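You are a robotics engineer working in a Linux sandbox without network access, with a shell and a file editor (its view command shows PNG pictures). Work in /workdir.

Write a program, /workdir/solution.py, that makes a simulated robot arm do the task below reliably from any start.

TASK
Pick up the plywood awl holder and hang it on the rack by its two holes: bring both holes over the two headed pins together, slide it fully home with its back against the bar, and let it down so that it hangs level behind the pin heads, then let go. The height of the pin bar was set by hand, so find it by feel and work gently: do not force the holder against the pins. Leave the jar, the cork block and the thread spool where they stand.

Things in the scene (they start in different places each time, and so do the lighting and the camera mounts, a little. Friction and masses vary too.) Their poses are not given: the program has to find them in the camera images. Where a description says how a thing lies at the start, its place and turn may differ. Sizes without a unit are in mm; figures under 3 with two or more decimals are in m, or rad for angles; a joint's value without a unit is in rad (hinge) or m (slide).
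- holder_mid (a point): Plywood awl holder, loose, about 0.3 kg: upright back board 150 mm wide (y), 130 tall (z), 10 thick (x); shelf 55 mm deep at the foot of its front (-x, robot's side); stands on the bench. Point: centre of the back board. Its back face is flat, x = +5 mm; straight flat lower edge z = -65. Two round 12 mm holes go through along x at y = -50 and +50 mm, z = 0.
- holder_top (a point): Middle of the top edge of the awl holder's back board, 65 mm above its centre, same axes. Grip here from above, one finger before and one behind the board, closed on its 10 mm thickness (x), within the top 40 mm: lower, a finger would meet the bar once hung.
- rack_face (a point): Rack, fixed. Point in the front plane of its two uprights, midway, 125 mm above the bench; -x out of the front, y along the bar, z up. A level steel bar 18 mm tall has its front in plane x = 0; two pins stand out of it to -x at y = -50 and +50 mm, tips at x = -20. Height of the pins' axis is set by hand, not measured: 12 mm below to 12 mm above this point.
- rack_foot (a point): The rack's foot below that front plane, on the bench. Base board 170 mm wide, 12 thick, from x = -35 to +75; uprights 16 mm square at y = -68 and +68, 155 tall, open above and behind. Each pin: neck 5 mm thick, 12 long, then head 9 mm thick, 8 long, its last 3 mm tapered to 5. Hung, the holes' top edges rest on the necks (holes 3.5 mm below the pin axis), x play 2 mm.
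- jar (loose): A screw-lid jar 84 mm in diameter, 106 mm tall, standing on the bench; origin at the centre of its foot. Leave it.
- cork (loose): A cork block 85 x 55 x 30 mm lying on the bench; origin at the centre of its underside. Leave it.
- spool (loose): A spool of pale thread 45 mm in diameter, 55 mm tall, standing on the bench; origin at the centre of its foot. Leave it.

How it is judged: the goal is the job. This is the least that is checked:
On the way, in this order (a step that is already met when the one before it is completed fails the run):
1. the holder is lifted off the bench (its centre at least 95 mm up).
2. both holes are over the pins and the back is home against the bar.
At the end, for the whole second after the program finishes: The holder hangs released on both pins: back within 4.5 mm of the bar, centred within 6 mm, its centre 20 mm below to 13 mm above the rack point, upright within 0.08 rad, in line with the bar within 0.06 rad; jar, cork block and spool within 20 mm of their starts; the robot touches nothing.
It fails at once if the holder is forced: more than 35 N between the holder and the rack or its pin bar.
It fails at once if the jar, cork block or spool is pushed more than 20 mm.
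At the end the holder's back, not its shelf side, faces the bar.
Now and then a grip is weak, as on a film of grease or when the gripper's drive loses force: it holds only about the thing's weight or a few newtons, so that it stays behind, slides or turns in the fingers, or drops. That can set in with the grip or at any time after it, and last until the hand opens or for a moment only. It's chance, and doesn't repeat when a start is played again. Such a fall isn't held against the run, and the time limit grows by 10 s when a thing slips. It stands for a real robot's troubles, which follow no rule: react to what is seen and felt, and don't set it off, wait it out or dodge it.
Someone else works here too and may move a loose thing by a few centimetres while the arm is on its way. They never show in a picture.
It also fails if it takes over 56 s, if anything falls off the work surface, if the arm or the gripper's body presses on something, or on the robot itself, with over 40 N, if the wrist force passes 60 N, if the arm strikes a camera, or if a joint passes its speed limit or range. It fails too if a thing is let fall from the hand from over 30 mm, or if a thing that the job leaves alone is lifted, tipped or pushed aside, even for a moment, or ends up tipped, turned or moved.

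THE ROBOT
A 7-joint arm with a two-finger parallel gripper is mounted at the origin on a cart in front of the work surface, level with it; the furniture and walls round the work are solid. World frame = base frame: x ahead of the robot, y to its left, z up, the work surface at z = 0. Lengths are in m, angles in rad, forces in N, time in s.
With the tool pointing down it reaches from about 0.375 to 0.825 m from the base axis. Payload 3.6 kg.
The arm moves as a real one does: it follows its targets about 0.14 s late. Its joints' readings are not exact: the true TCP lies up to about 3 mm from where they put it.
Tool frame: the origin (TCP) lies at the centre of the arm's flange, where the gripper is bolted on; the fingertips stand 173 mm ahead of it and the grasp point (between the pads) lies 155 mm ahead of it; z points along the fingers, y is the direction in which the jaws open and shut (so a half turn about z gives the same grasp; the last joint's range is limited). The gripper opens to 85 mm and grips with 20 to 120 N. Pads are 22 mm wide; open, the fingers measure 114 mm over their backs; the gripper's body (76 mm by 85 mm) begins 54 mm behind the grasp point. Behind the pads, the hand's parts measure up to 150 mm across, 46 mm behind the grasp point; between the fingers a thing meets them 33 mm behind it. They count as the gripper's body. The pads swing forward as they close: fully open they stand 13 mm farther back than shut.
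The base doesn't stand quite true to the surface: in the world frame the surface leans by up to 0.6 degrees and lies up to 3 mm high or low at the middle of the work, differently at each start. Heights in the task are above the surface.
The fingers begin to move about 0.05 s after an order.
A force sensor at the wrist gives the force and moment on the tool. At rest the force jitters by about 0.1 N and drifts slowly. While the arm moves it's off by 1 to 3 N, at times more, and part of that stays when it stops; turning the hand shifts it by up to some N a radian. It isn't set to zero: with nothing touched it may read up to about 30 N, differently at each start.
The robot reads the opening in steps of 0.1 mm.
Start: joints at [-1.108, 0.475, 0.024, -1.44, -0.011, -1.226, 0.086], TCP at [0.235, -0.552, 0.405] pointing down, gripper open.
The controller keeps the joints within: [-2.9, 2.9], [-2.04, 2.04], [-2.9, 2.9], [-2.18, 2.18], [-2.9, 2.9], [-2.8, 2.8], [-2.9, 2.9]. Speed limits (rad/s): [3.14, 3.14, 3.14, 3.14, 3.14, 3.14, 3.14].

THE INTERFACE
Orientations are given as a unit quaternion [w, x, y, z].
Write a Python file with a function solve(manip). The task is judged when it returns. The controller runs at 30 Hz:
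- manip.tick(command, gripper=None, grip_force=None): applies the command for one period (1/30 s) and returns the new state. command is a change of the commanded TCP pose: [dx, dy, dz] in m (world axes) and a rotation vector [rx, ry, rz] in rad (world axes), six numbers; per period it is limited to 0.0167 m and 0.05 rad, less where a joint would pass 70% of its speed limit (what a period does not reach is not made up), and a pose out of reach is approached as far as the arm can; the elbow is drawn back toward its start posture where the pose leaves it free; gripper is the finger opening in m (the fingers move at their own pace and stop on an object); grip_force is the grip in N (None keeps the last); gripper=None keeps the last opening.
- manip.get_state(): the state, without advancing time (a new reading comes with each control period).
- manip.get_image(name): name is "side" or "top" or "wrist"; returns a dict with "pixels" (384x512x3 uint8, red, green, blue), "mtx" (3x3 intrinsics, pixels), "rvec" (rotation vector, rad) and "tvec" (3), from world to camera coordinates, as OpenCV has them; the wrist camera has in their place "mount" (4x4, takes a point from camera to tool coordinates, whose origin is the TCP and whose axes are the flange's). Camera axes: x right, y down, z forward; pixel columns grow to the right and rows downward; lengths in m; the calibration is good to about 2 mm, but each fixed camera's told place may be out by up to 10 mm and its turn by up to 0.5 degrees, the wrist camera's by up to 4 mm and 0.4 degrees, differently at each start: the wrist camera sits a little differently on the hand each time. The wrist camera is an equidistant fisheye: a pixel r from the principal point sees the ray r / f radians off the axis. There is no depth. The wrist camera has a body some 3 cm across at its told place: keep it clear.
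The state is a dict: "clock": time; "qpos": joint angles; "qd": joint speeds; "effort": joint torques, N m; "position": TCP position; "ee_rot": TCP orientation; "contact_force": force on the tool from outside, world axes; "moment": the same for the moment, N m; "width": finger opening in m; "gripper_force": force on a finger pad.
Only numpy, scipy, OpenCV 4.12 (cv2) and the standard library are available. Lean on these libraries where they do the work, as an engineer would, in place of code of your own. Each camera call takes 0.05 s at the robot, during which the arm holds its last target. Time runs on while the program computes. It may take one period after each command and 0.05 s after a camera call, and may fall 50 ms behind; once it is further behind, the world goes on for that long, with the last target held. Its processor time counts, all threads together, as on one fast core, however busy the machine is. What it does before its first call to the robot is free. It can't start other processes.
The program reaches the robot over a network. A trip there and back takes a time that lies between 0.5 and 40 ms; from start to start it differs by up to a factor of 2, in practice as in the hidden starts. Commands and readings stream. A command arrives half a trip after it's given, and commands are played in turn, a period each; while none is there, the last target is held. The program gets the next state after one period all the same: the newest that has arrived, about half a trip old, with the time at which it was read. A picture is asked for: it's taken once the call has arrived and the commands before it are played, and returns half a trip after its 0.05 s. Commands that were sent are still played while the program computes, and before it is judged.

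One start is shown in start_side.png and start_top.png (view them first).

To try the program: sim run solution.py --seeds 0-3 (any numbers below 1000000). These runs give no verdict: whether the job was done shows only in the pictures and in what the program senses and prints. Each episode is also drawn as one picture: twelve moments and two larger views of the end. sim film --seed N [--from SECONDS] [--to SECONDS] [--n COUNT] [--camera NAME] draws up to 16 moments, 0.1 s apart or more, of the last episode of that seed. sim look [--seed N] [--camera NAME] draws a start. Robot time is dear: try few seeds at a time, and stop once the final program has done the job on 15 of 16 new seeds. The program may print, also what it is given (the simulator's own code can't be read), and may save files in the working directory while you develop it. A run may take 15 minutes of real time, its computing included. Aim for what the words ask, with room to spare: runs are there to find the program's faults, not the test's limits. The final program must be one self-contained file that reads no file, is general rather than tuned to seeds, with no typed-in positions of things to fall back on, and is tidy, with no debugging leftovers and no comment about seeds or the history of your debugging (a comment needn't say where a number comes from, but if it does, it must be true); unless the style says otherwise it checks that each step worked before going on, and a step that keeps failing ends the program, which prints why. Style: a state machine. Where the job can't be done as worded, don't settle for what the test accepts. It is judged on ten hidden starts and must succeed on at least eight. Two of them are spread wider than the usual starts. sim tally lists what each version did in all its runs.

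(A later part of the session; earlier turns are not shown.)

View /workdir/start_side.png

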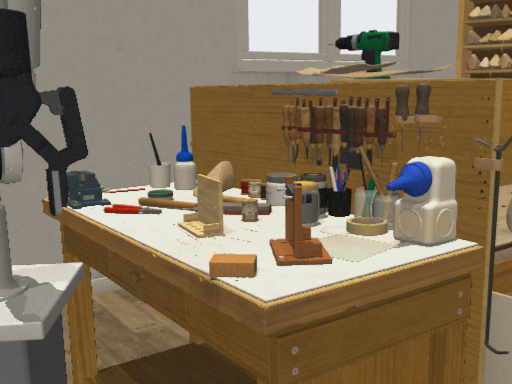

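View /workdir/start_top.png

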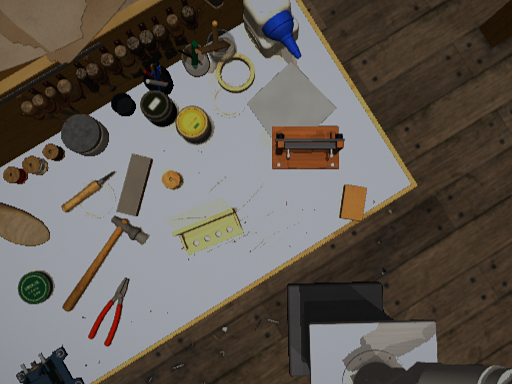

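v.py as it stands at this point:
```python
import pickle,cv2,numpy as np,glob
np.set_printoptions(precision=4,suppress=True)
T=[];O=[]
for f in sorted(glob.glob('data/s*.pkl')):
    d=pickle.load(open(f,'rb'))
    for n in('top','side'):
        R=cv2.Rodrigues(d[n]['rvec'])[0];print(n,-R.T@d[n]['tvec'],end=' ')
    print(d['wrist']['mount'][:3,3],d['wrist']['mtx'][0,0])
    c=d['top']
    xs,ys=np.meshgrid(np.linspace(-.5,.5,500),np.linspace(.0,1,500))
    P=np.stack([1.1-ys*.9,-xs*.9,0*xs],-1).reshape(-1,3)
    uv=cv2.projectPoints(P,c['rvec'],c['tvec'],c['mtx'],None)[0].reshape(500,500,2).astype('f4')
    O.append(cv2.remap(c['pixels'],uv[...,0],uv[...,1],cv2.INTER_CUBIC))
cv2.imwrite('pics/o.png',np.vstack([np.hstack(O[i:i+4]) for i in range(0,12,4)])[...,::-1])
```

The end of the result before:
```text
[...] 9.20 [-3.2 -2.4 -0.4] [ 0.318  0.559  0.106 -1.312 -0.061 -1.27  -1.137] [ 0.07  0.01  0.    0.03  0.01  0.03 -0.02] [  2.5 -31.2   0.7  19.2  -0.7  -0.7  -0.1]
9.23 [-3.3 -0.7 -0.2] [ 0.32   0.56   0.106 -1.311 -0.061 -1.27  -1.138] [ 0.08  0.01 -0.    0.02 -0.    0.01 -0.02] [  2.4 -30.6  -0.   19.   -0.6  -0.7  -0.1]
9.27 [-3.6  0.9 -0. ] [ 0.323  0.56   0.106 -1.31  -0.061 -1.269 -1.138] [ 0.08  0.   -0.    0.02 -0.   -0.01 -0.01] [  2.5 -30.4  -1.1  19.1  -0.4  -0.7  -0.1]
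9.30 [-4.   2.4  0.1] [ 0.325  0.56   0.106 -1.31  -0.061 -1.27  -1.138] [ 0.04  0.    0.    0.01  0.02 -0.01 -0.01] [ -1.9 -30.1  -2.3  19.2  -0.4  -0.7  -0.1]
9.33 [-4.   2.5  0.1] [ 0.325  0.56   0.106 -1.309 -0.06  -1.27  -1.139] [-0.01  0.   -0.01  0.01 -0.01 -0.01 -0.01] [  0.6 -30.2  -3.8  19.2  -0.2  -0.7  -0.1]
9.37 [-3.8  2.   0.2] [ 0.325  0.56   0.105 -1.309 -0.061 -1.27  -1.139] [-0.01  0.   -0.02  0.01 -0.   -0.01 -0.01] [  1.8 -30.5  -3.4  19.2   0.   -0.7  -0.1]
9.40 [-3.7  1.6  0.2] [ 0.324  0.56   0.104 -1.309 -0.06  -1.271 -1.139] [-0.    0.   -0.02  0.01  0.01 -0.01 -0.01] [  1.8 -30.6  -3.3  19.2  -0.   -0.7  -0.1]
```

```bash
cd /workdir; python3 -c "
import pickle,cv2,numpy as np
v,l=pickle.load(open('data/p1.pkl','rb'))
def c(i,x,y): 
    a=v[i][0]['pixels'][y:y+230,x:x+160].astype('f4')/255
    return cv2.resize((a**.7*255).astype('u1'),None,fx=4,fy=4,interpolation=cv2.INTER_CUBIC)
cv2.imwrite('pics/o.png',np.vstack([np.hstack([c(0,260,10),c(1,200,80),c(4,320,154)]),np.hstack([c(3,275,50),c(4,180,95),c(2,180,70)])])[...,::-1])
d=pickle.load(open('data/s00.pkl','rb'));e=pickle.load(open('data/s02.pkl','rb'))
cv2.imwrite('pics/o2.png',np.vstack([cv2.resize(a['side']['pixels'][160:290,170:420],None,fx=6,fy=6,interpolation=cv2.INTER_CUBIC) for a in (d,e)])[...,::-1])
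"
```

View /workdir/pics/o.png

View /workdir/pics/o2.png

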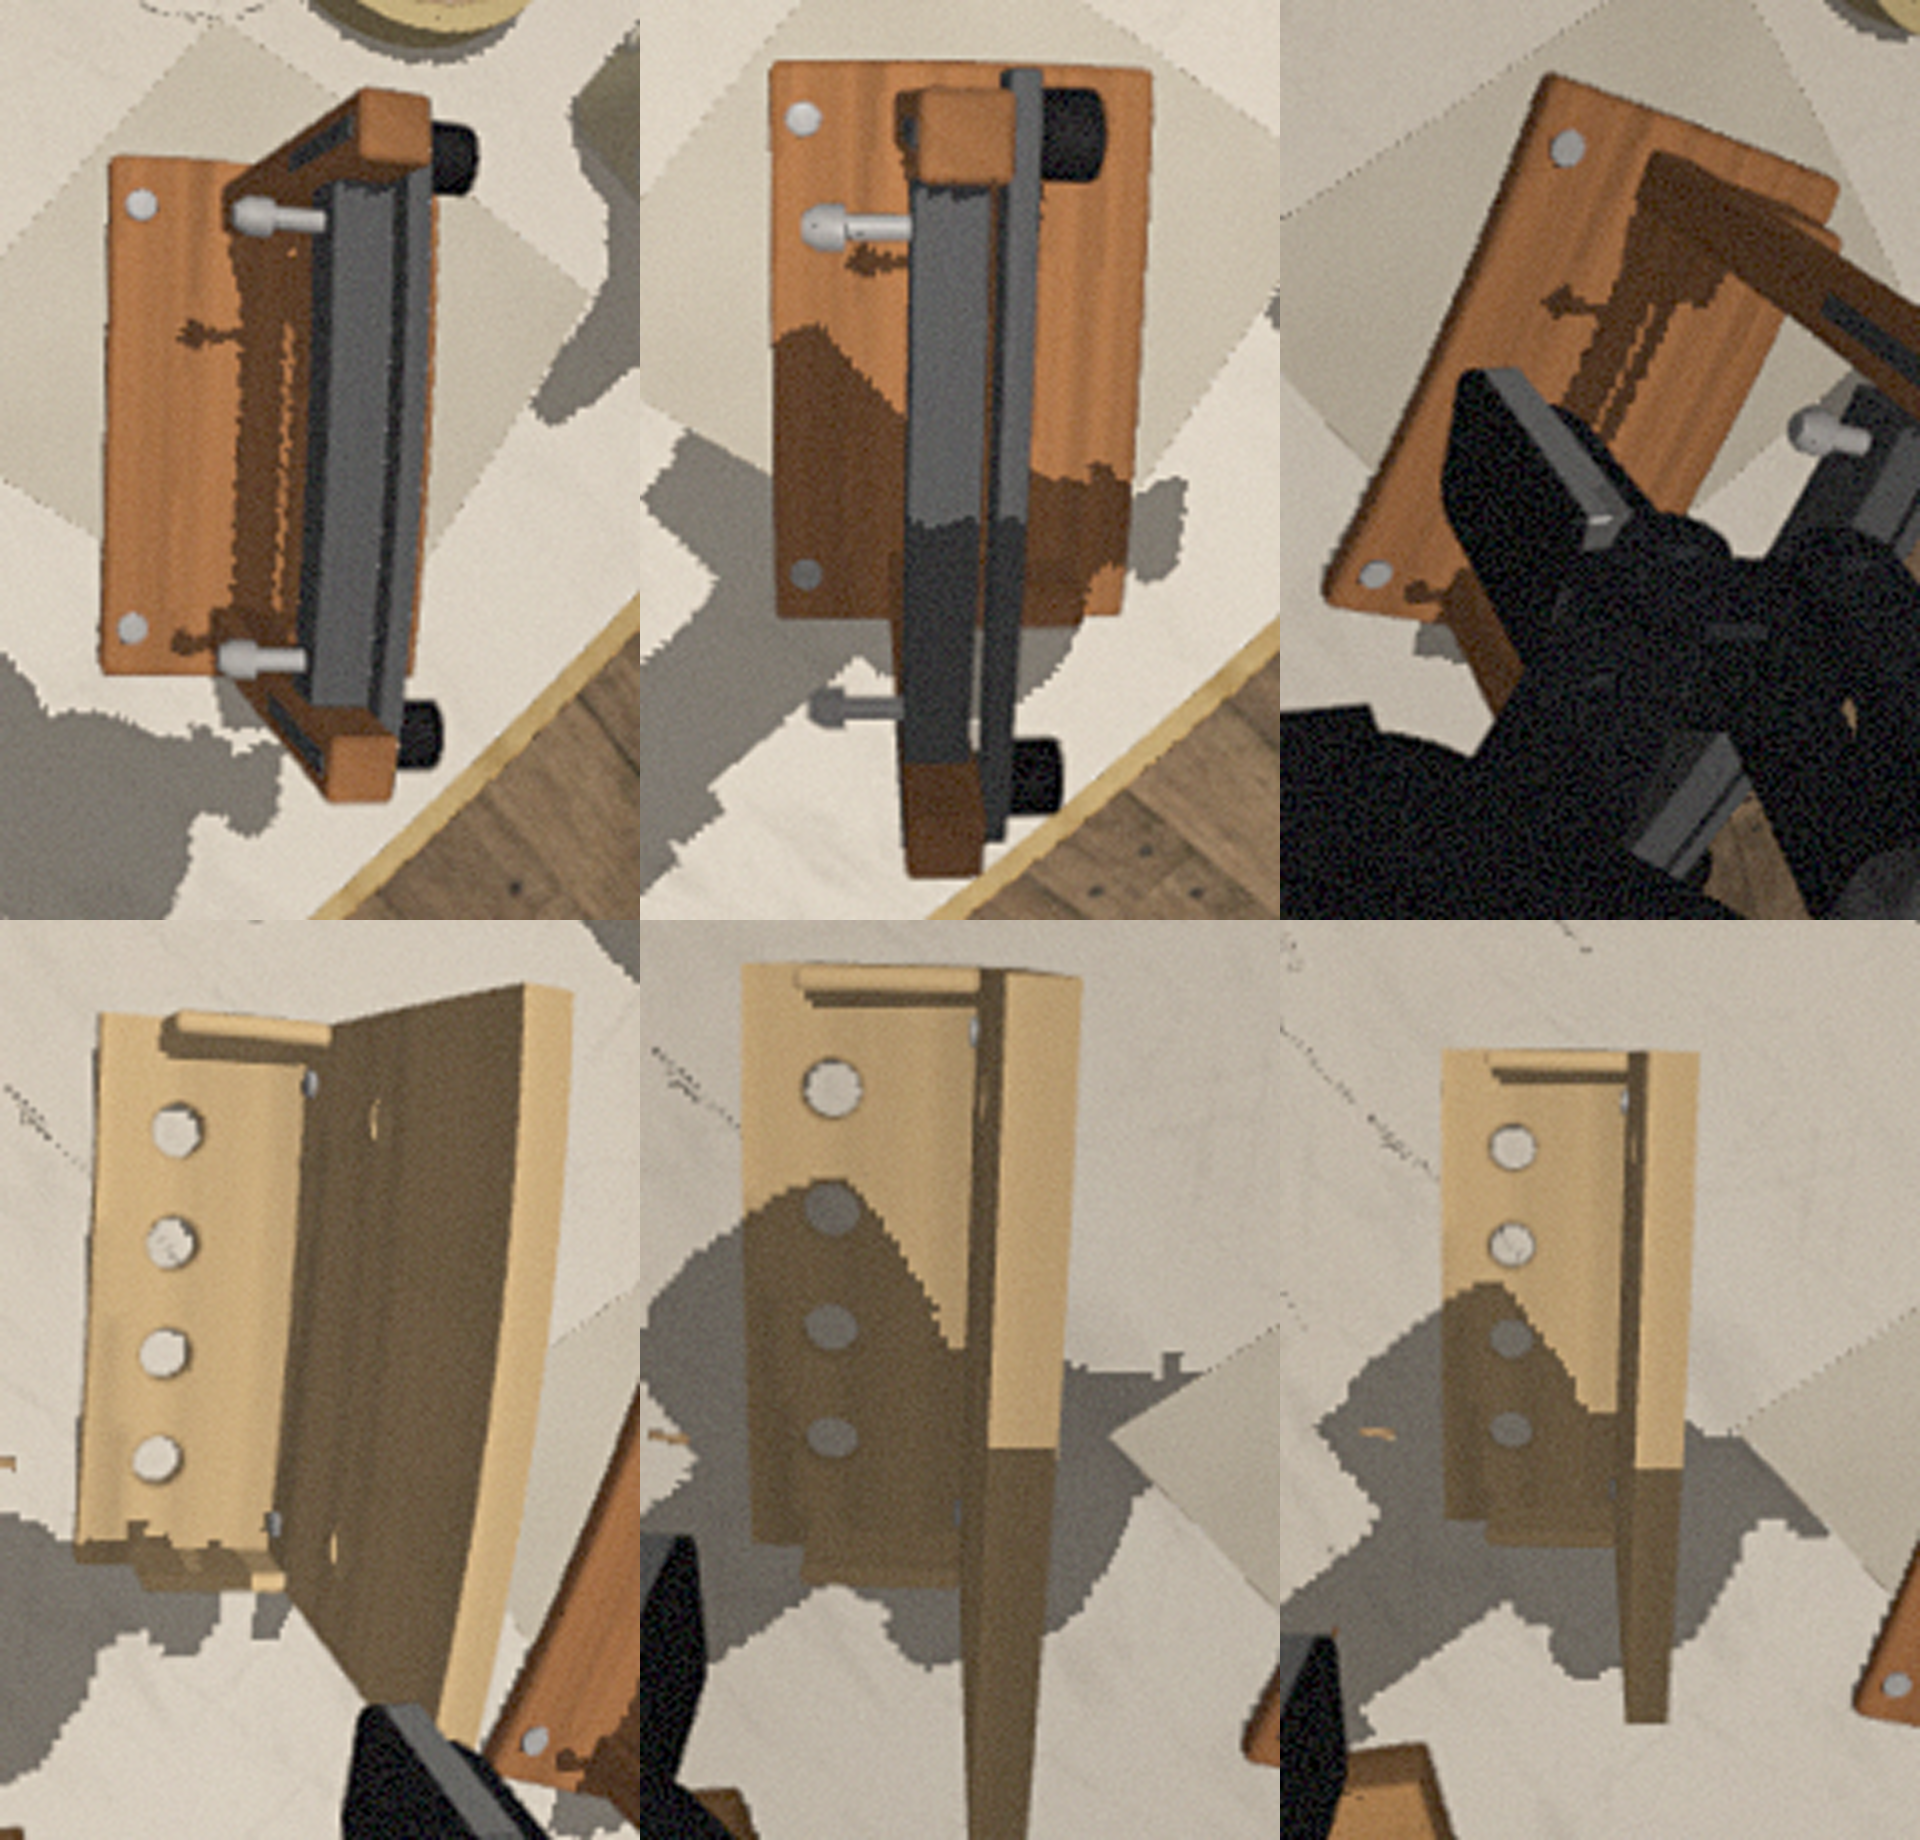

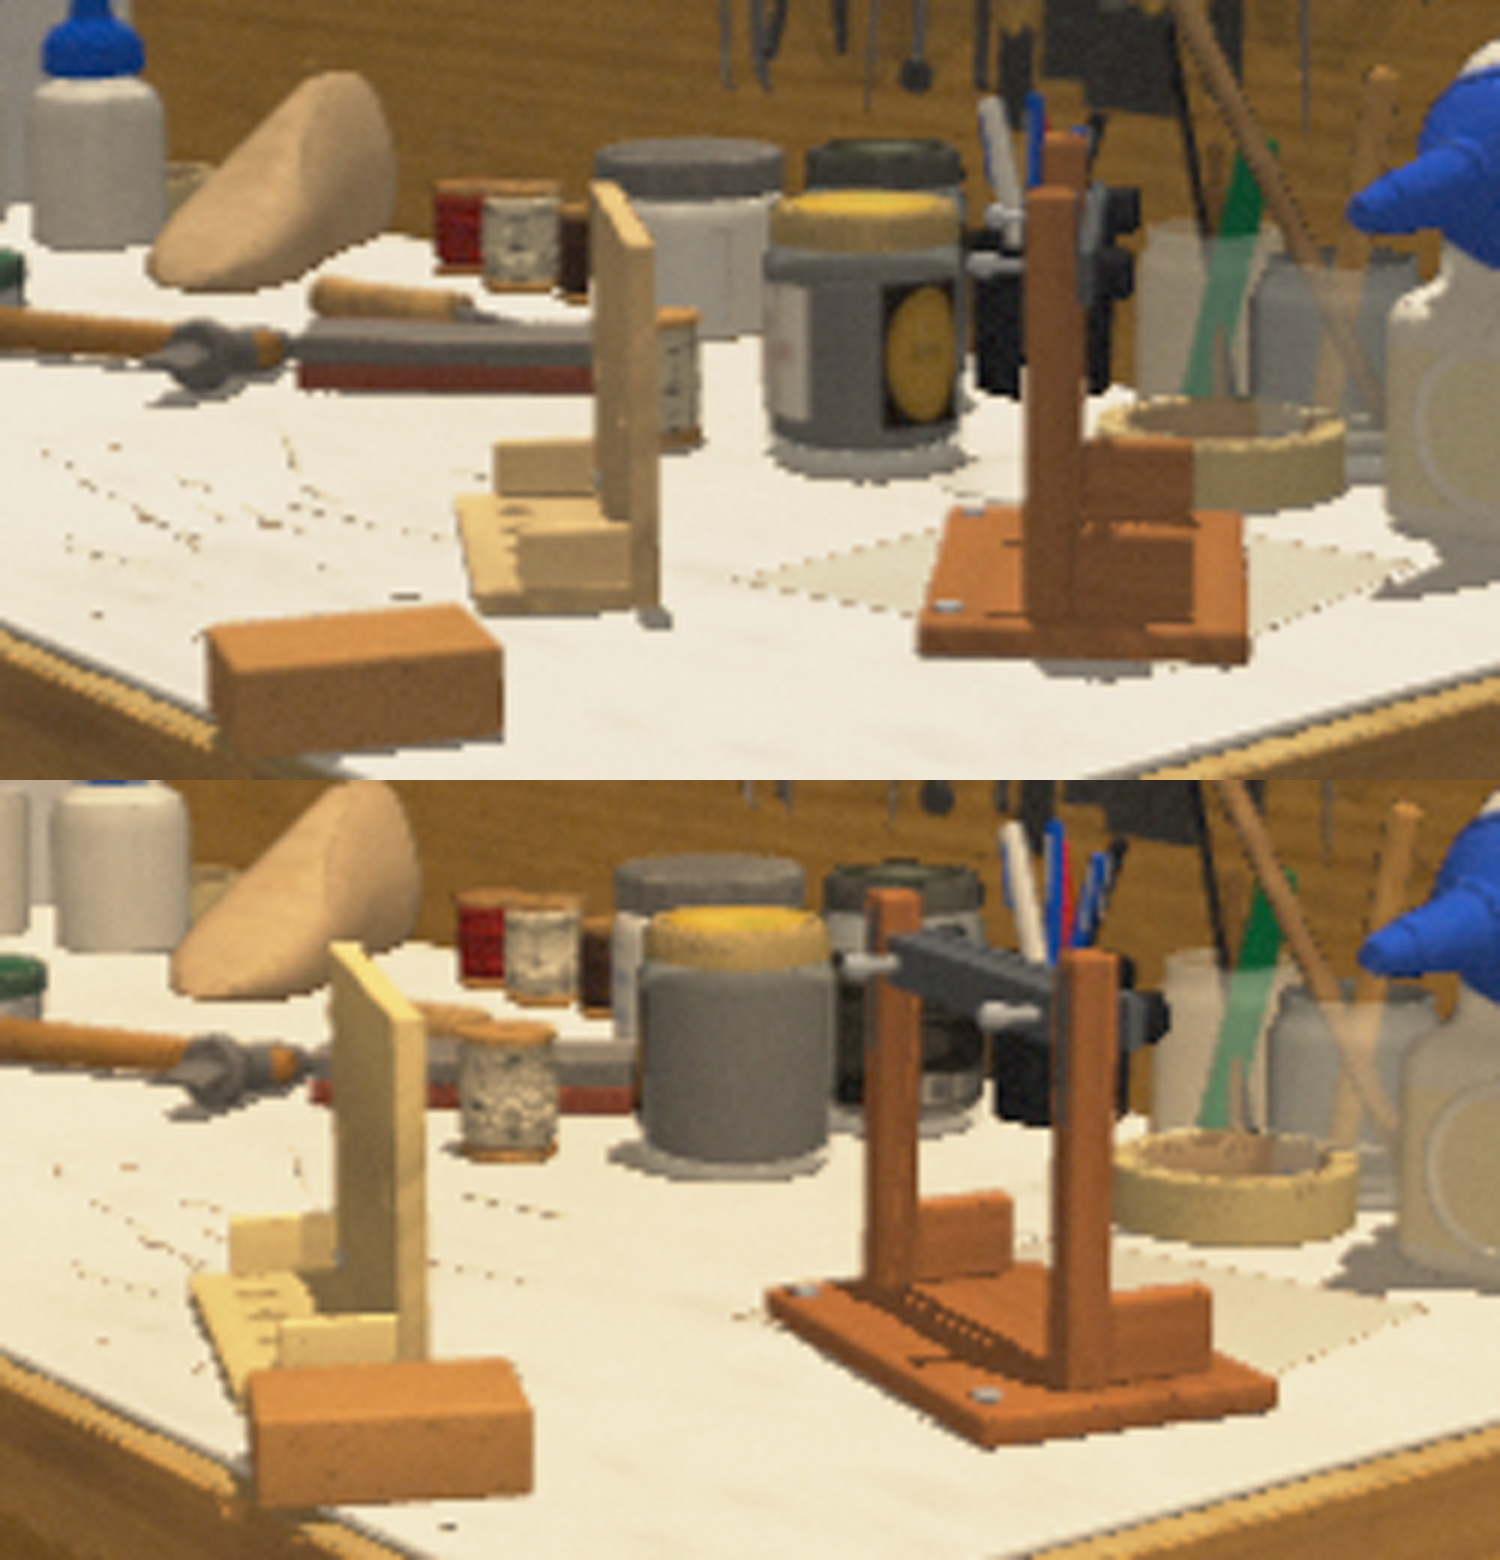

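```bash
cd /workdir; cat > v.py <<'E'
import pickle,cv2,numpy as np,glob
O=[]
for f in sorted(glob.glob('data/s*.pkl')):
    d=pickle.load(open(f,'rb'))
    im=d['top']['pixels'].astype('f4')
    L=np.log(cv2.GaussianBlur(im,(0,0),.7)+8)
    w=np.median(L[200:260,100:330].reshape(-1,3),0);print(np.exp(w)-8)
    L-=w
    a=L[...,1]-L[...,2];b=L[...,0]-L[...,1]
    o=np.stack([a*350+30,b*350+30,L.mean(2)*100+128],-1)[60:330,90:420]
    O.append(cv2.resize(np.clip(o,0,255).astype('u1'),None,fx=1.5,fy=1.5))
cv2.imwrite('pics/o.png',np.vstack([np.hstack(O[i:i+4]) for i in range(0,12,4)])[...,::-1])
E
python3 v.py
```

View /workdir/pics/o.png

```text
[200.2091  184.1446  160.33556]
[208.96727 195.8283  168.68422]
[198.35352 181.47687 147.11882]
[201.8211  185.16441 166.04712]
[188.46666 196.74005 203.87251]
[181.82051 190.23184 190.74503]
[162.68806 165.17995 176.61862]
[166.55527 170.97145 162.33926]
[189.24182 200.2095  189.78365]
[185.51666 190.53947 182.75354]
[215.04495 193.2186  165.02016]
[200.32332 182.73328 160.57928]
```

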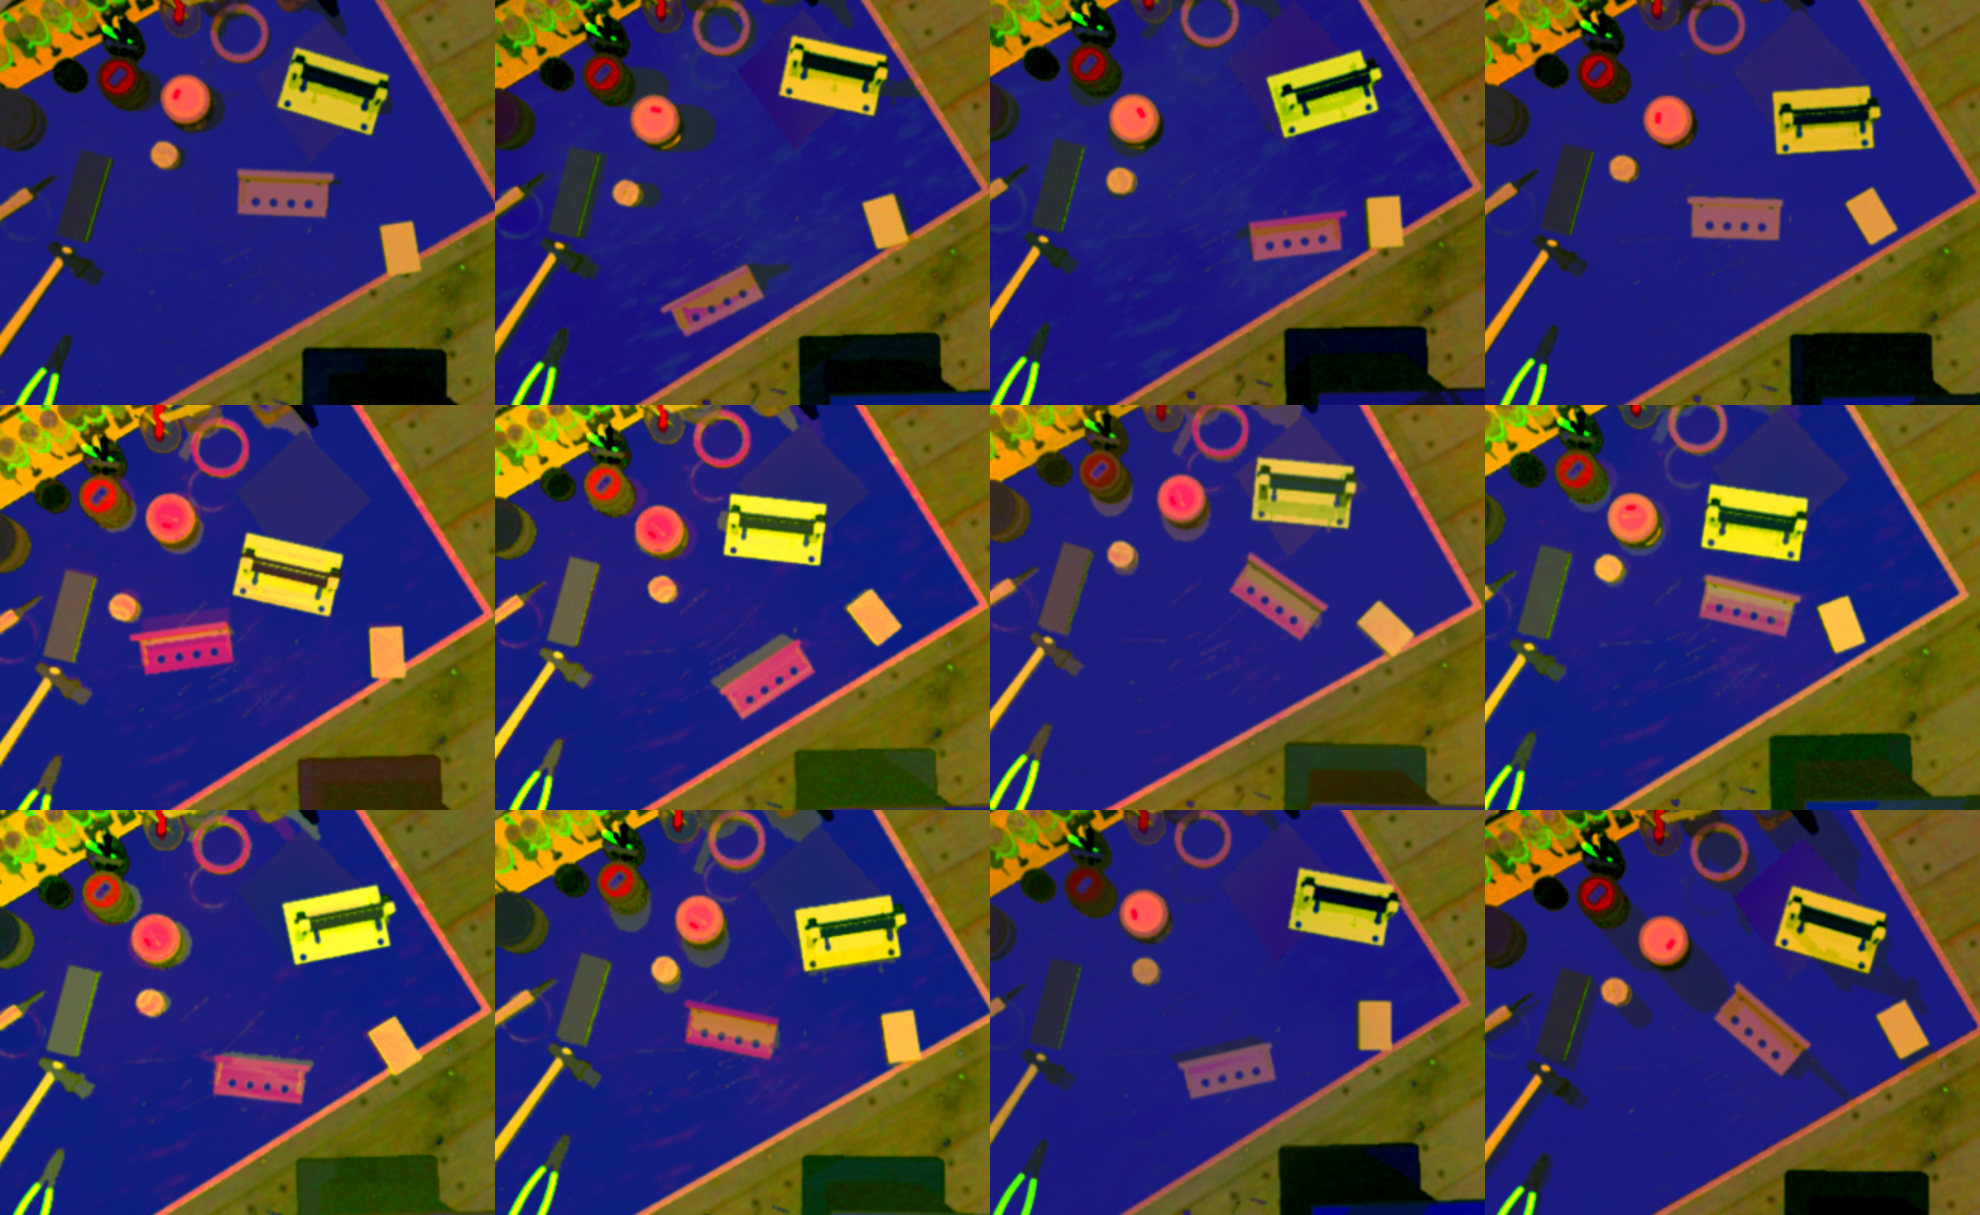

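```bash
cd /workdir; cat > vis.py <<'E'
import cv2
import numpy as np
from scipy.spatial.transform import Rotation

cv2.setNumThreads(1)
MM = 1e-3


# ---------------------------------------------------------------- poses (4x4)

def pose(xyz=(0, 0, 0), rotvec=(0, 0, 0)):
    T = np.eye(4)
    T[:3, :3] = cv2.Rodrigues(np.array(rotvec, float))[0]
    T[:3, 3] = xyz
    return T


def inv(T):
    out = np.eye(4)
    out[:3, :3] = T[:3, :3].T
    out[:3, 3] = -T[:3, :3].T @ T[:3, 3]
    return out


def apply(T, points):
    return points @ T[:3, :3].T + T[:3, 3]


def rotvec_of(R):
    return Rotation.from_matrix(R[:3, :3]).as_rotvec()


def offset(A, B):
    """Pose B as seen from pose A: translation and rotation vector."""
    D = inv(A) @ B
    return np.r_[D[:3, 3], rotvec_of(D)]


def yaw_of(T):
    return np.arctan2(T[1, 0], T[0, 0])


# ---------------------------------------------------------------- pictures

class View:
    """A picture with its camera pose and its colours relative to the white bench."""

    def __init__(self, shot, tool=None):
        self.K = shot["mtx"]
        self.fisheye = "mount" in shot
        self.tool = tool
        if self.fisheye:
            self.to_camera = inv(tool @ shot["mount"])
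        else:
            self.to_camera = pose(np.ravel(shot["tvec"]), np.ravel(shot["rvec"]))
        self.centre = inv(self.to_camera)[:3, 3]
        self.rgb = cv2.GaussianBlur(shot["pixels"].astype(np.float32), (0, 0), 0.7)
        sample = self.rgb[::6, ::6].reshape(-1, 3)
        least = sample.min(axis=1)
        white = np.median(sample[least >= np.percentile(least, 85)], axis=0)
        self.log = cv2.log(self.rgb + 8) - np.log(white + 8)
        red, green, blue = cv2.split(self.log)
        yellowness, redness = green - blue, red - green
        self.dark = red < -1.75
        self.masks = {"ply": (yellowness > 0.17) & (redness < 0.38) & ~self.dark,
                      "red": (yellowness > 0.12) & (redness > 0.40)}

    def project(self, points):
        p = apply(self.to_camera, points)
        if self.fisheye:
            r = np.maximum(np.hypot(p[..., 0], p[..., 1]), 1e-9)
            scale = np.arctan2(r, p[..., 2]) / r
        else:
            scale = 1 / p[..., 2]
        return p[..., :2] * scale[..., None] * np.diag(self.K)[:2] + self.K[:2, 2]

    def rays(self, pixels):
        """World directions of the rays through the pixels."""
        xy = (pixels - self.K[:2, 2]) / np.diag(self.K)[:2]
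        z = np.ones(xy.shape[:-1])
        if self.fisheye:
            angle = np.maximum(np.linalg.norm(xy, axis=-1), 1e-9)
            xy, z = xy * (np.sin(angle) / angle)[..., None], np.cos(angle)
        return np.concatenate([xy, z[..., None]], axis=-1) @ self.to_camera[:3, :3]

    def on_plane(self, pixels, height):
        d = self.rays(pixels)
        return self.centre + d * ((height - self.centre[2]) / d[..., 2:])


def sample_image(image, pixels):
    pixels = pixels.astype(np.float32)
    return cv2.remap(image, pixels[..., 0], pixels[..., 1], cv2.INTER_LINEAR,
                     borderMode=cv2.BORDER_REPLICATE)


# ---------------------------------------------------------------- shapes

def box(x, y, z):
    """Low and high corner in m, from three ranges in mm."""
    return np.sort(np.array([x, y, z], float), axis=1).T * MM


def box_edges(solid, step):
    """Points along a box's edges, with the edge direction and the two faces' normals."""
    rows = []
    for along in range(3):
        a, b = (along + 1) % 3, (along + 2) % 3
        lo, hi = solid[0, along] + 2 * MM, solid[1, along] - 2 * MM
        for side_a in (0, 1):
            for side_b in (0, 1):
                for t in np.linspace(lo, hi, max(4, int((hi - lo) / step))):
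                    row = np.zeros((4, 3))
                    row[0, [along, a, b]] = t, solid[side_a, a], solid[side_b, b]
                    row[1, along], row[2, a], row[3, b] = 1, 2 * side_a - 1, 2 * side_b - 1
                    rows.append(row)
    return np.array(rows)


def blocked(solids, eye, directions, reach):
    """Whether each ray from the eye meets a box within `reach` times its length."""
    solids = np.asarray(solids)
    t = (solids[:, :, None, :] - eye) / np.where(directions == 0, 1e-12, directions)
    enter, leave = t.min(axis=1).max(axis=2), t.max(axis=1).min(axis=2)
    return ((enter < leave) & (leave > 0) & (enter < reach)).any(axis=0)
E
cat > t1.py <<'E'
from vis import *
import pickle
np.set_printoptions(precision=1,suppress=True)
v,l=pickle.load(open('data/p1.pkl','rb'))
def tool(s):
    q=s['ee_rot'];return pose(s['position'],Rotation.from_quat(q,scalar_first=True).as_rotvec())
V=[View(a,tool(s)) for a,s in v]
org={0:(260,10),1:(200,80),3:(275,50),4:(180,95),2:(180,70)}
off={0:(0,0),1:(640,0),3:(0,920),4:(640,920),2:(1280,920)}
def tri(name,obs):
    A=np.zeros((3,3));b=np.zeros(3)
    for i,(x,y) in obs.items():
        p=(np.array([x,y])-off[i]+.5)/4-.5+org[i];d=V[i].rays(p);M=np.eye(3)-np.outer(d,d);A+=M;b+=M@V[i].centre
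    P=np.linalg.solve(A,b);print(name,P*1e3)
tri('top back L',{3:(574,992),4:(1082,977),2:(1700,1052)})
tri('top front L',{3:(525,984),4:(1006,971),2:(1648,1052)})
tri('shelf front L',{3:(101,1013),4:(742,965),2:(1443,1050)})
tri('shelf front R',{3:(76,1560),4:(752,1542),2:(1446,1520)})
for k,o in enumerate([{3:(178,1131),4:(832,1088),2:(1512,1148)},{3:(172,1243),4:(832,1208),2:(1511,1244)},{3:(165,1353),4:(831,1327),2:(1511,1338)},{3:(157,1459),4:(832,1437),2:(1511,1429)}]): tri('hole',o)
tri('cheek L',{3:(176,1022),4:(795,978),2:(1488,1059)})
tri('screw L',{0:(141,205),1:(803,118)})
tri('screw R',{0:(132,629),1:(805,575)})
tri('head L',{0:(255,216),1:(825,227)})
tri('head R',{0:(240,660),1:(830,707)})
tri('up L',{0:(395,125),1:(968,136)})
tri('base FL',{0:(110,155),1:(770,61)})
tri('bar top front',{0:(330,184),1:(911,186)})
tri('bar top back',{0:(391,184),1:(991,184)})
tri('knob',{0:(478,157),1:(1107,135)})
E
python3 t1.py
```

```text
top back L [549.  324.3 131.5]
top front L [538.9 324.5 131.5]
shelf front L [483.  326.4   8.5]
shelf front R [478.8 177.4  10.2]
hole [503.6 296.1   7.8]
hole [502.8 266.3   6.2]
hole [501.8 236.3   6.5]
hole [501.  206.3   6. ]
cheek L [498.4 323.   29.4]
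screw L [669.3 243.8  12. ]
screw R [631.  113.3  15.1]
head L [674.3 223.2 129.2]
head R [646.7 126.8 128.1]
up L [702.3 233.8 154.1]
base FL [664.7 262.2   9.3]
bar top front [691.6 226.4 133.5]
bar top back [705.3 223.4 134.6]
knob [728.6 226.4 132.8]
```

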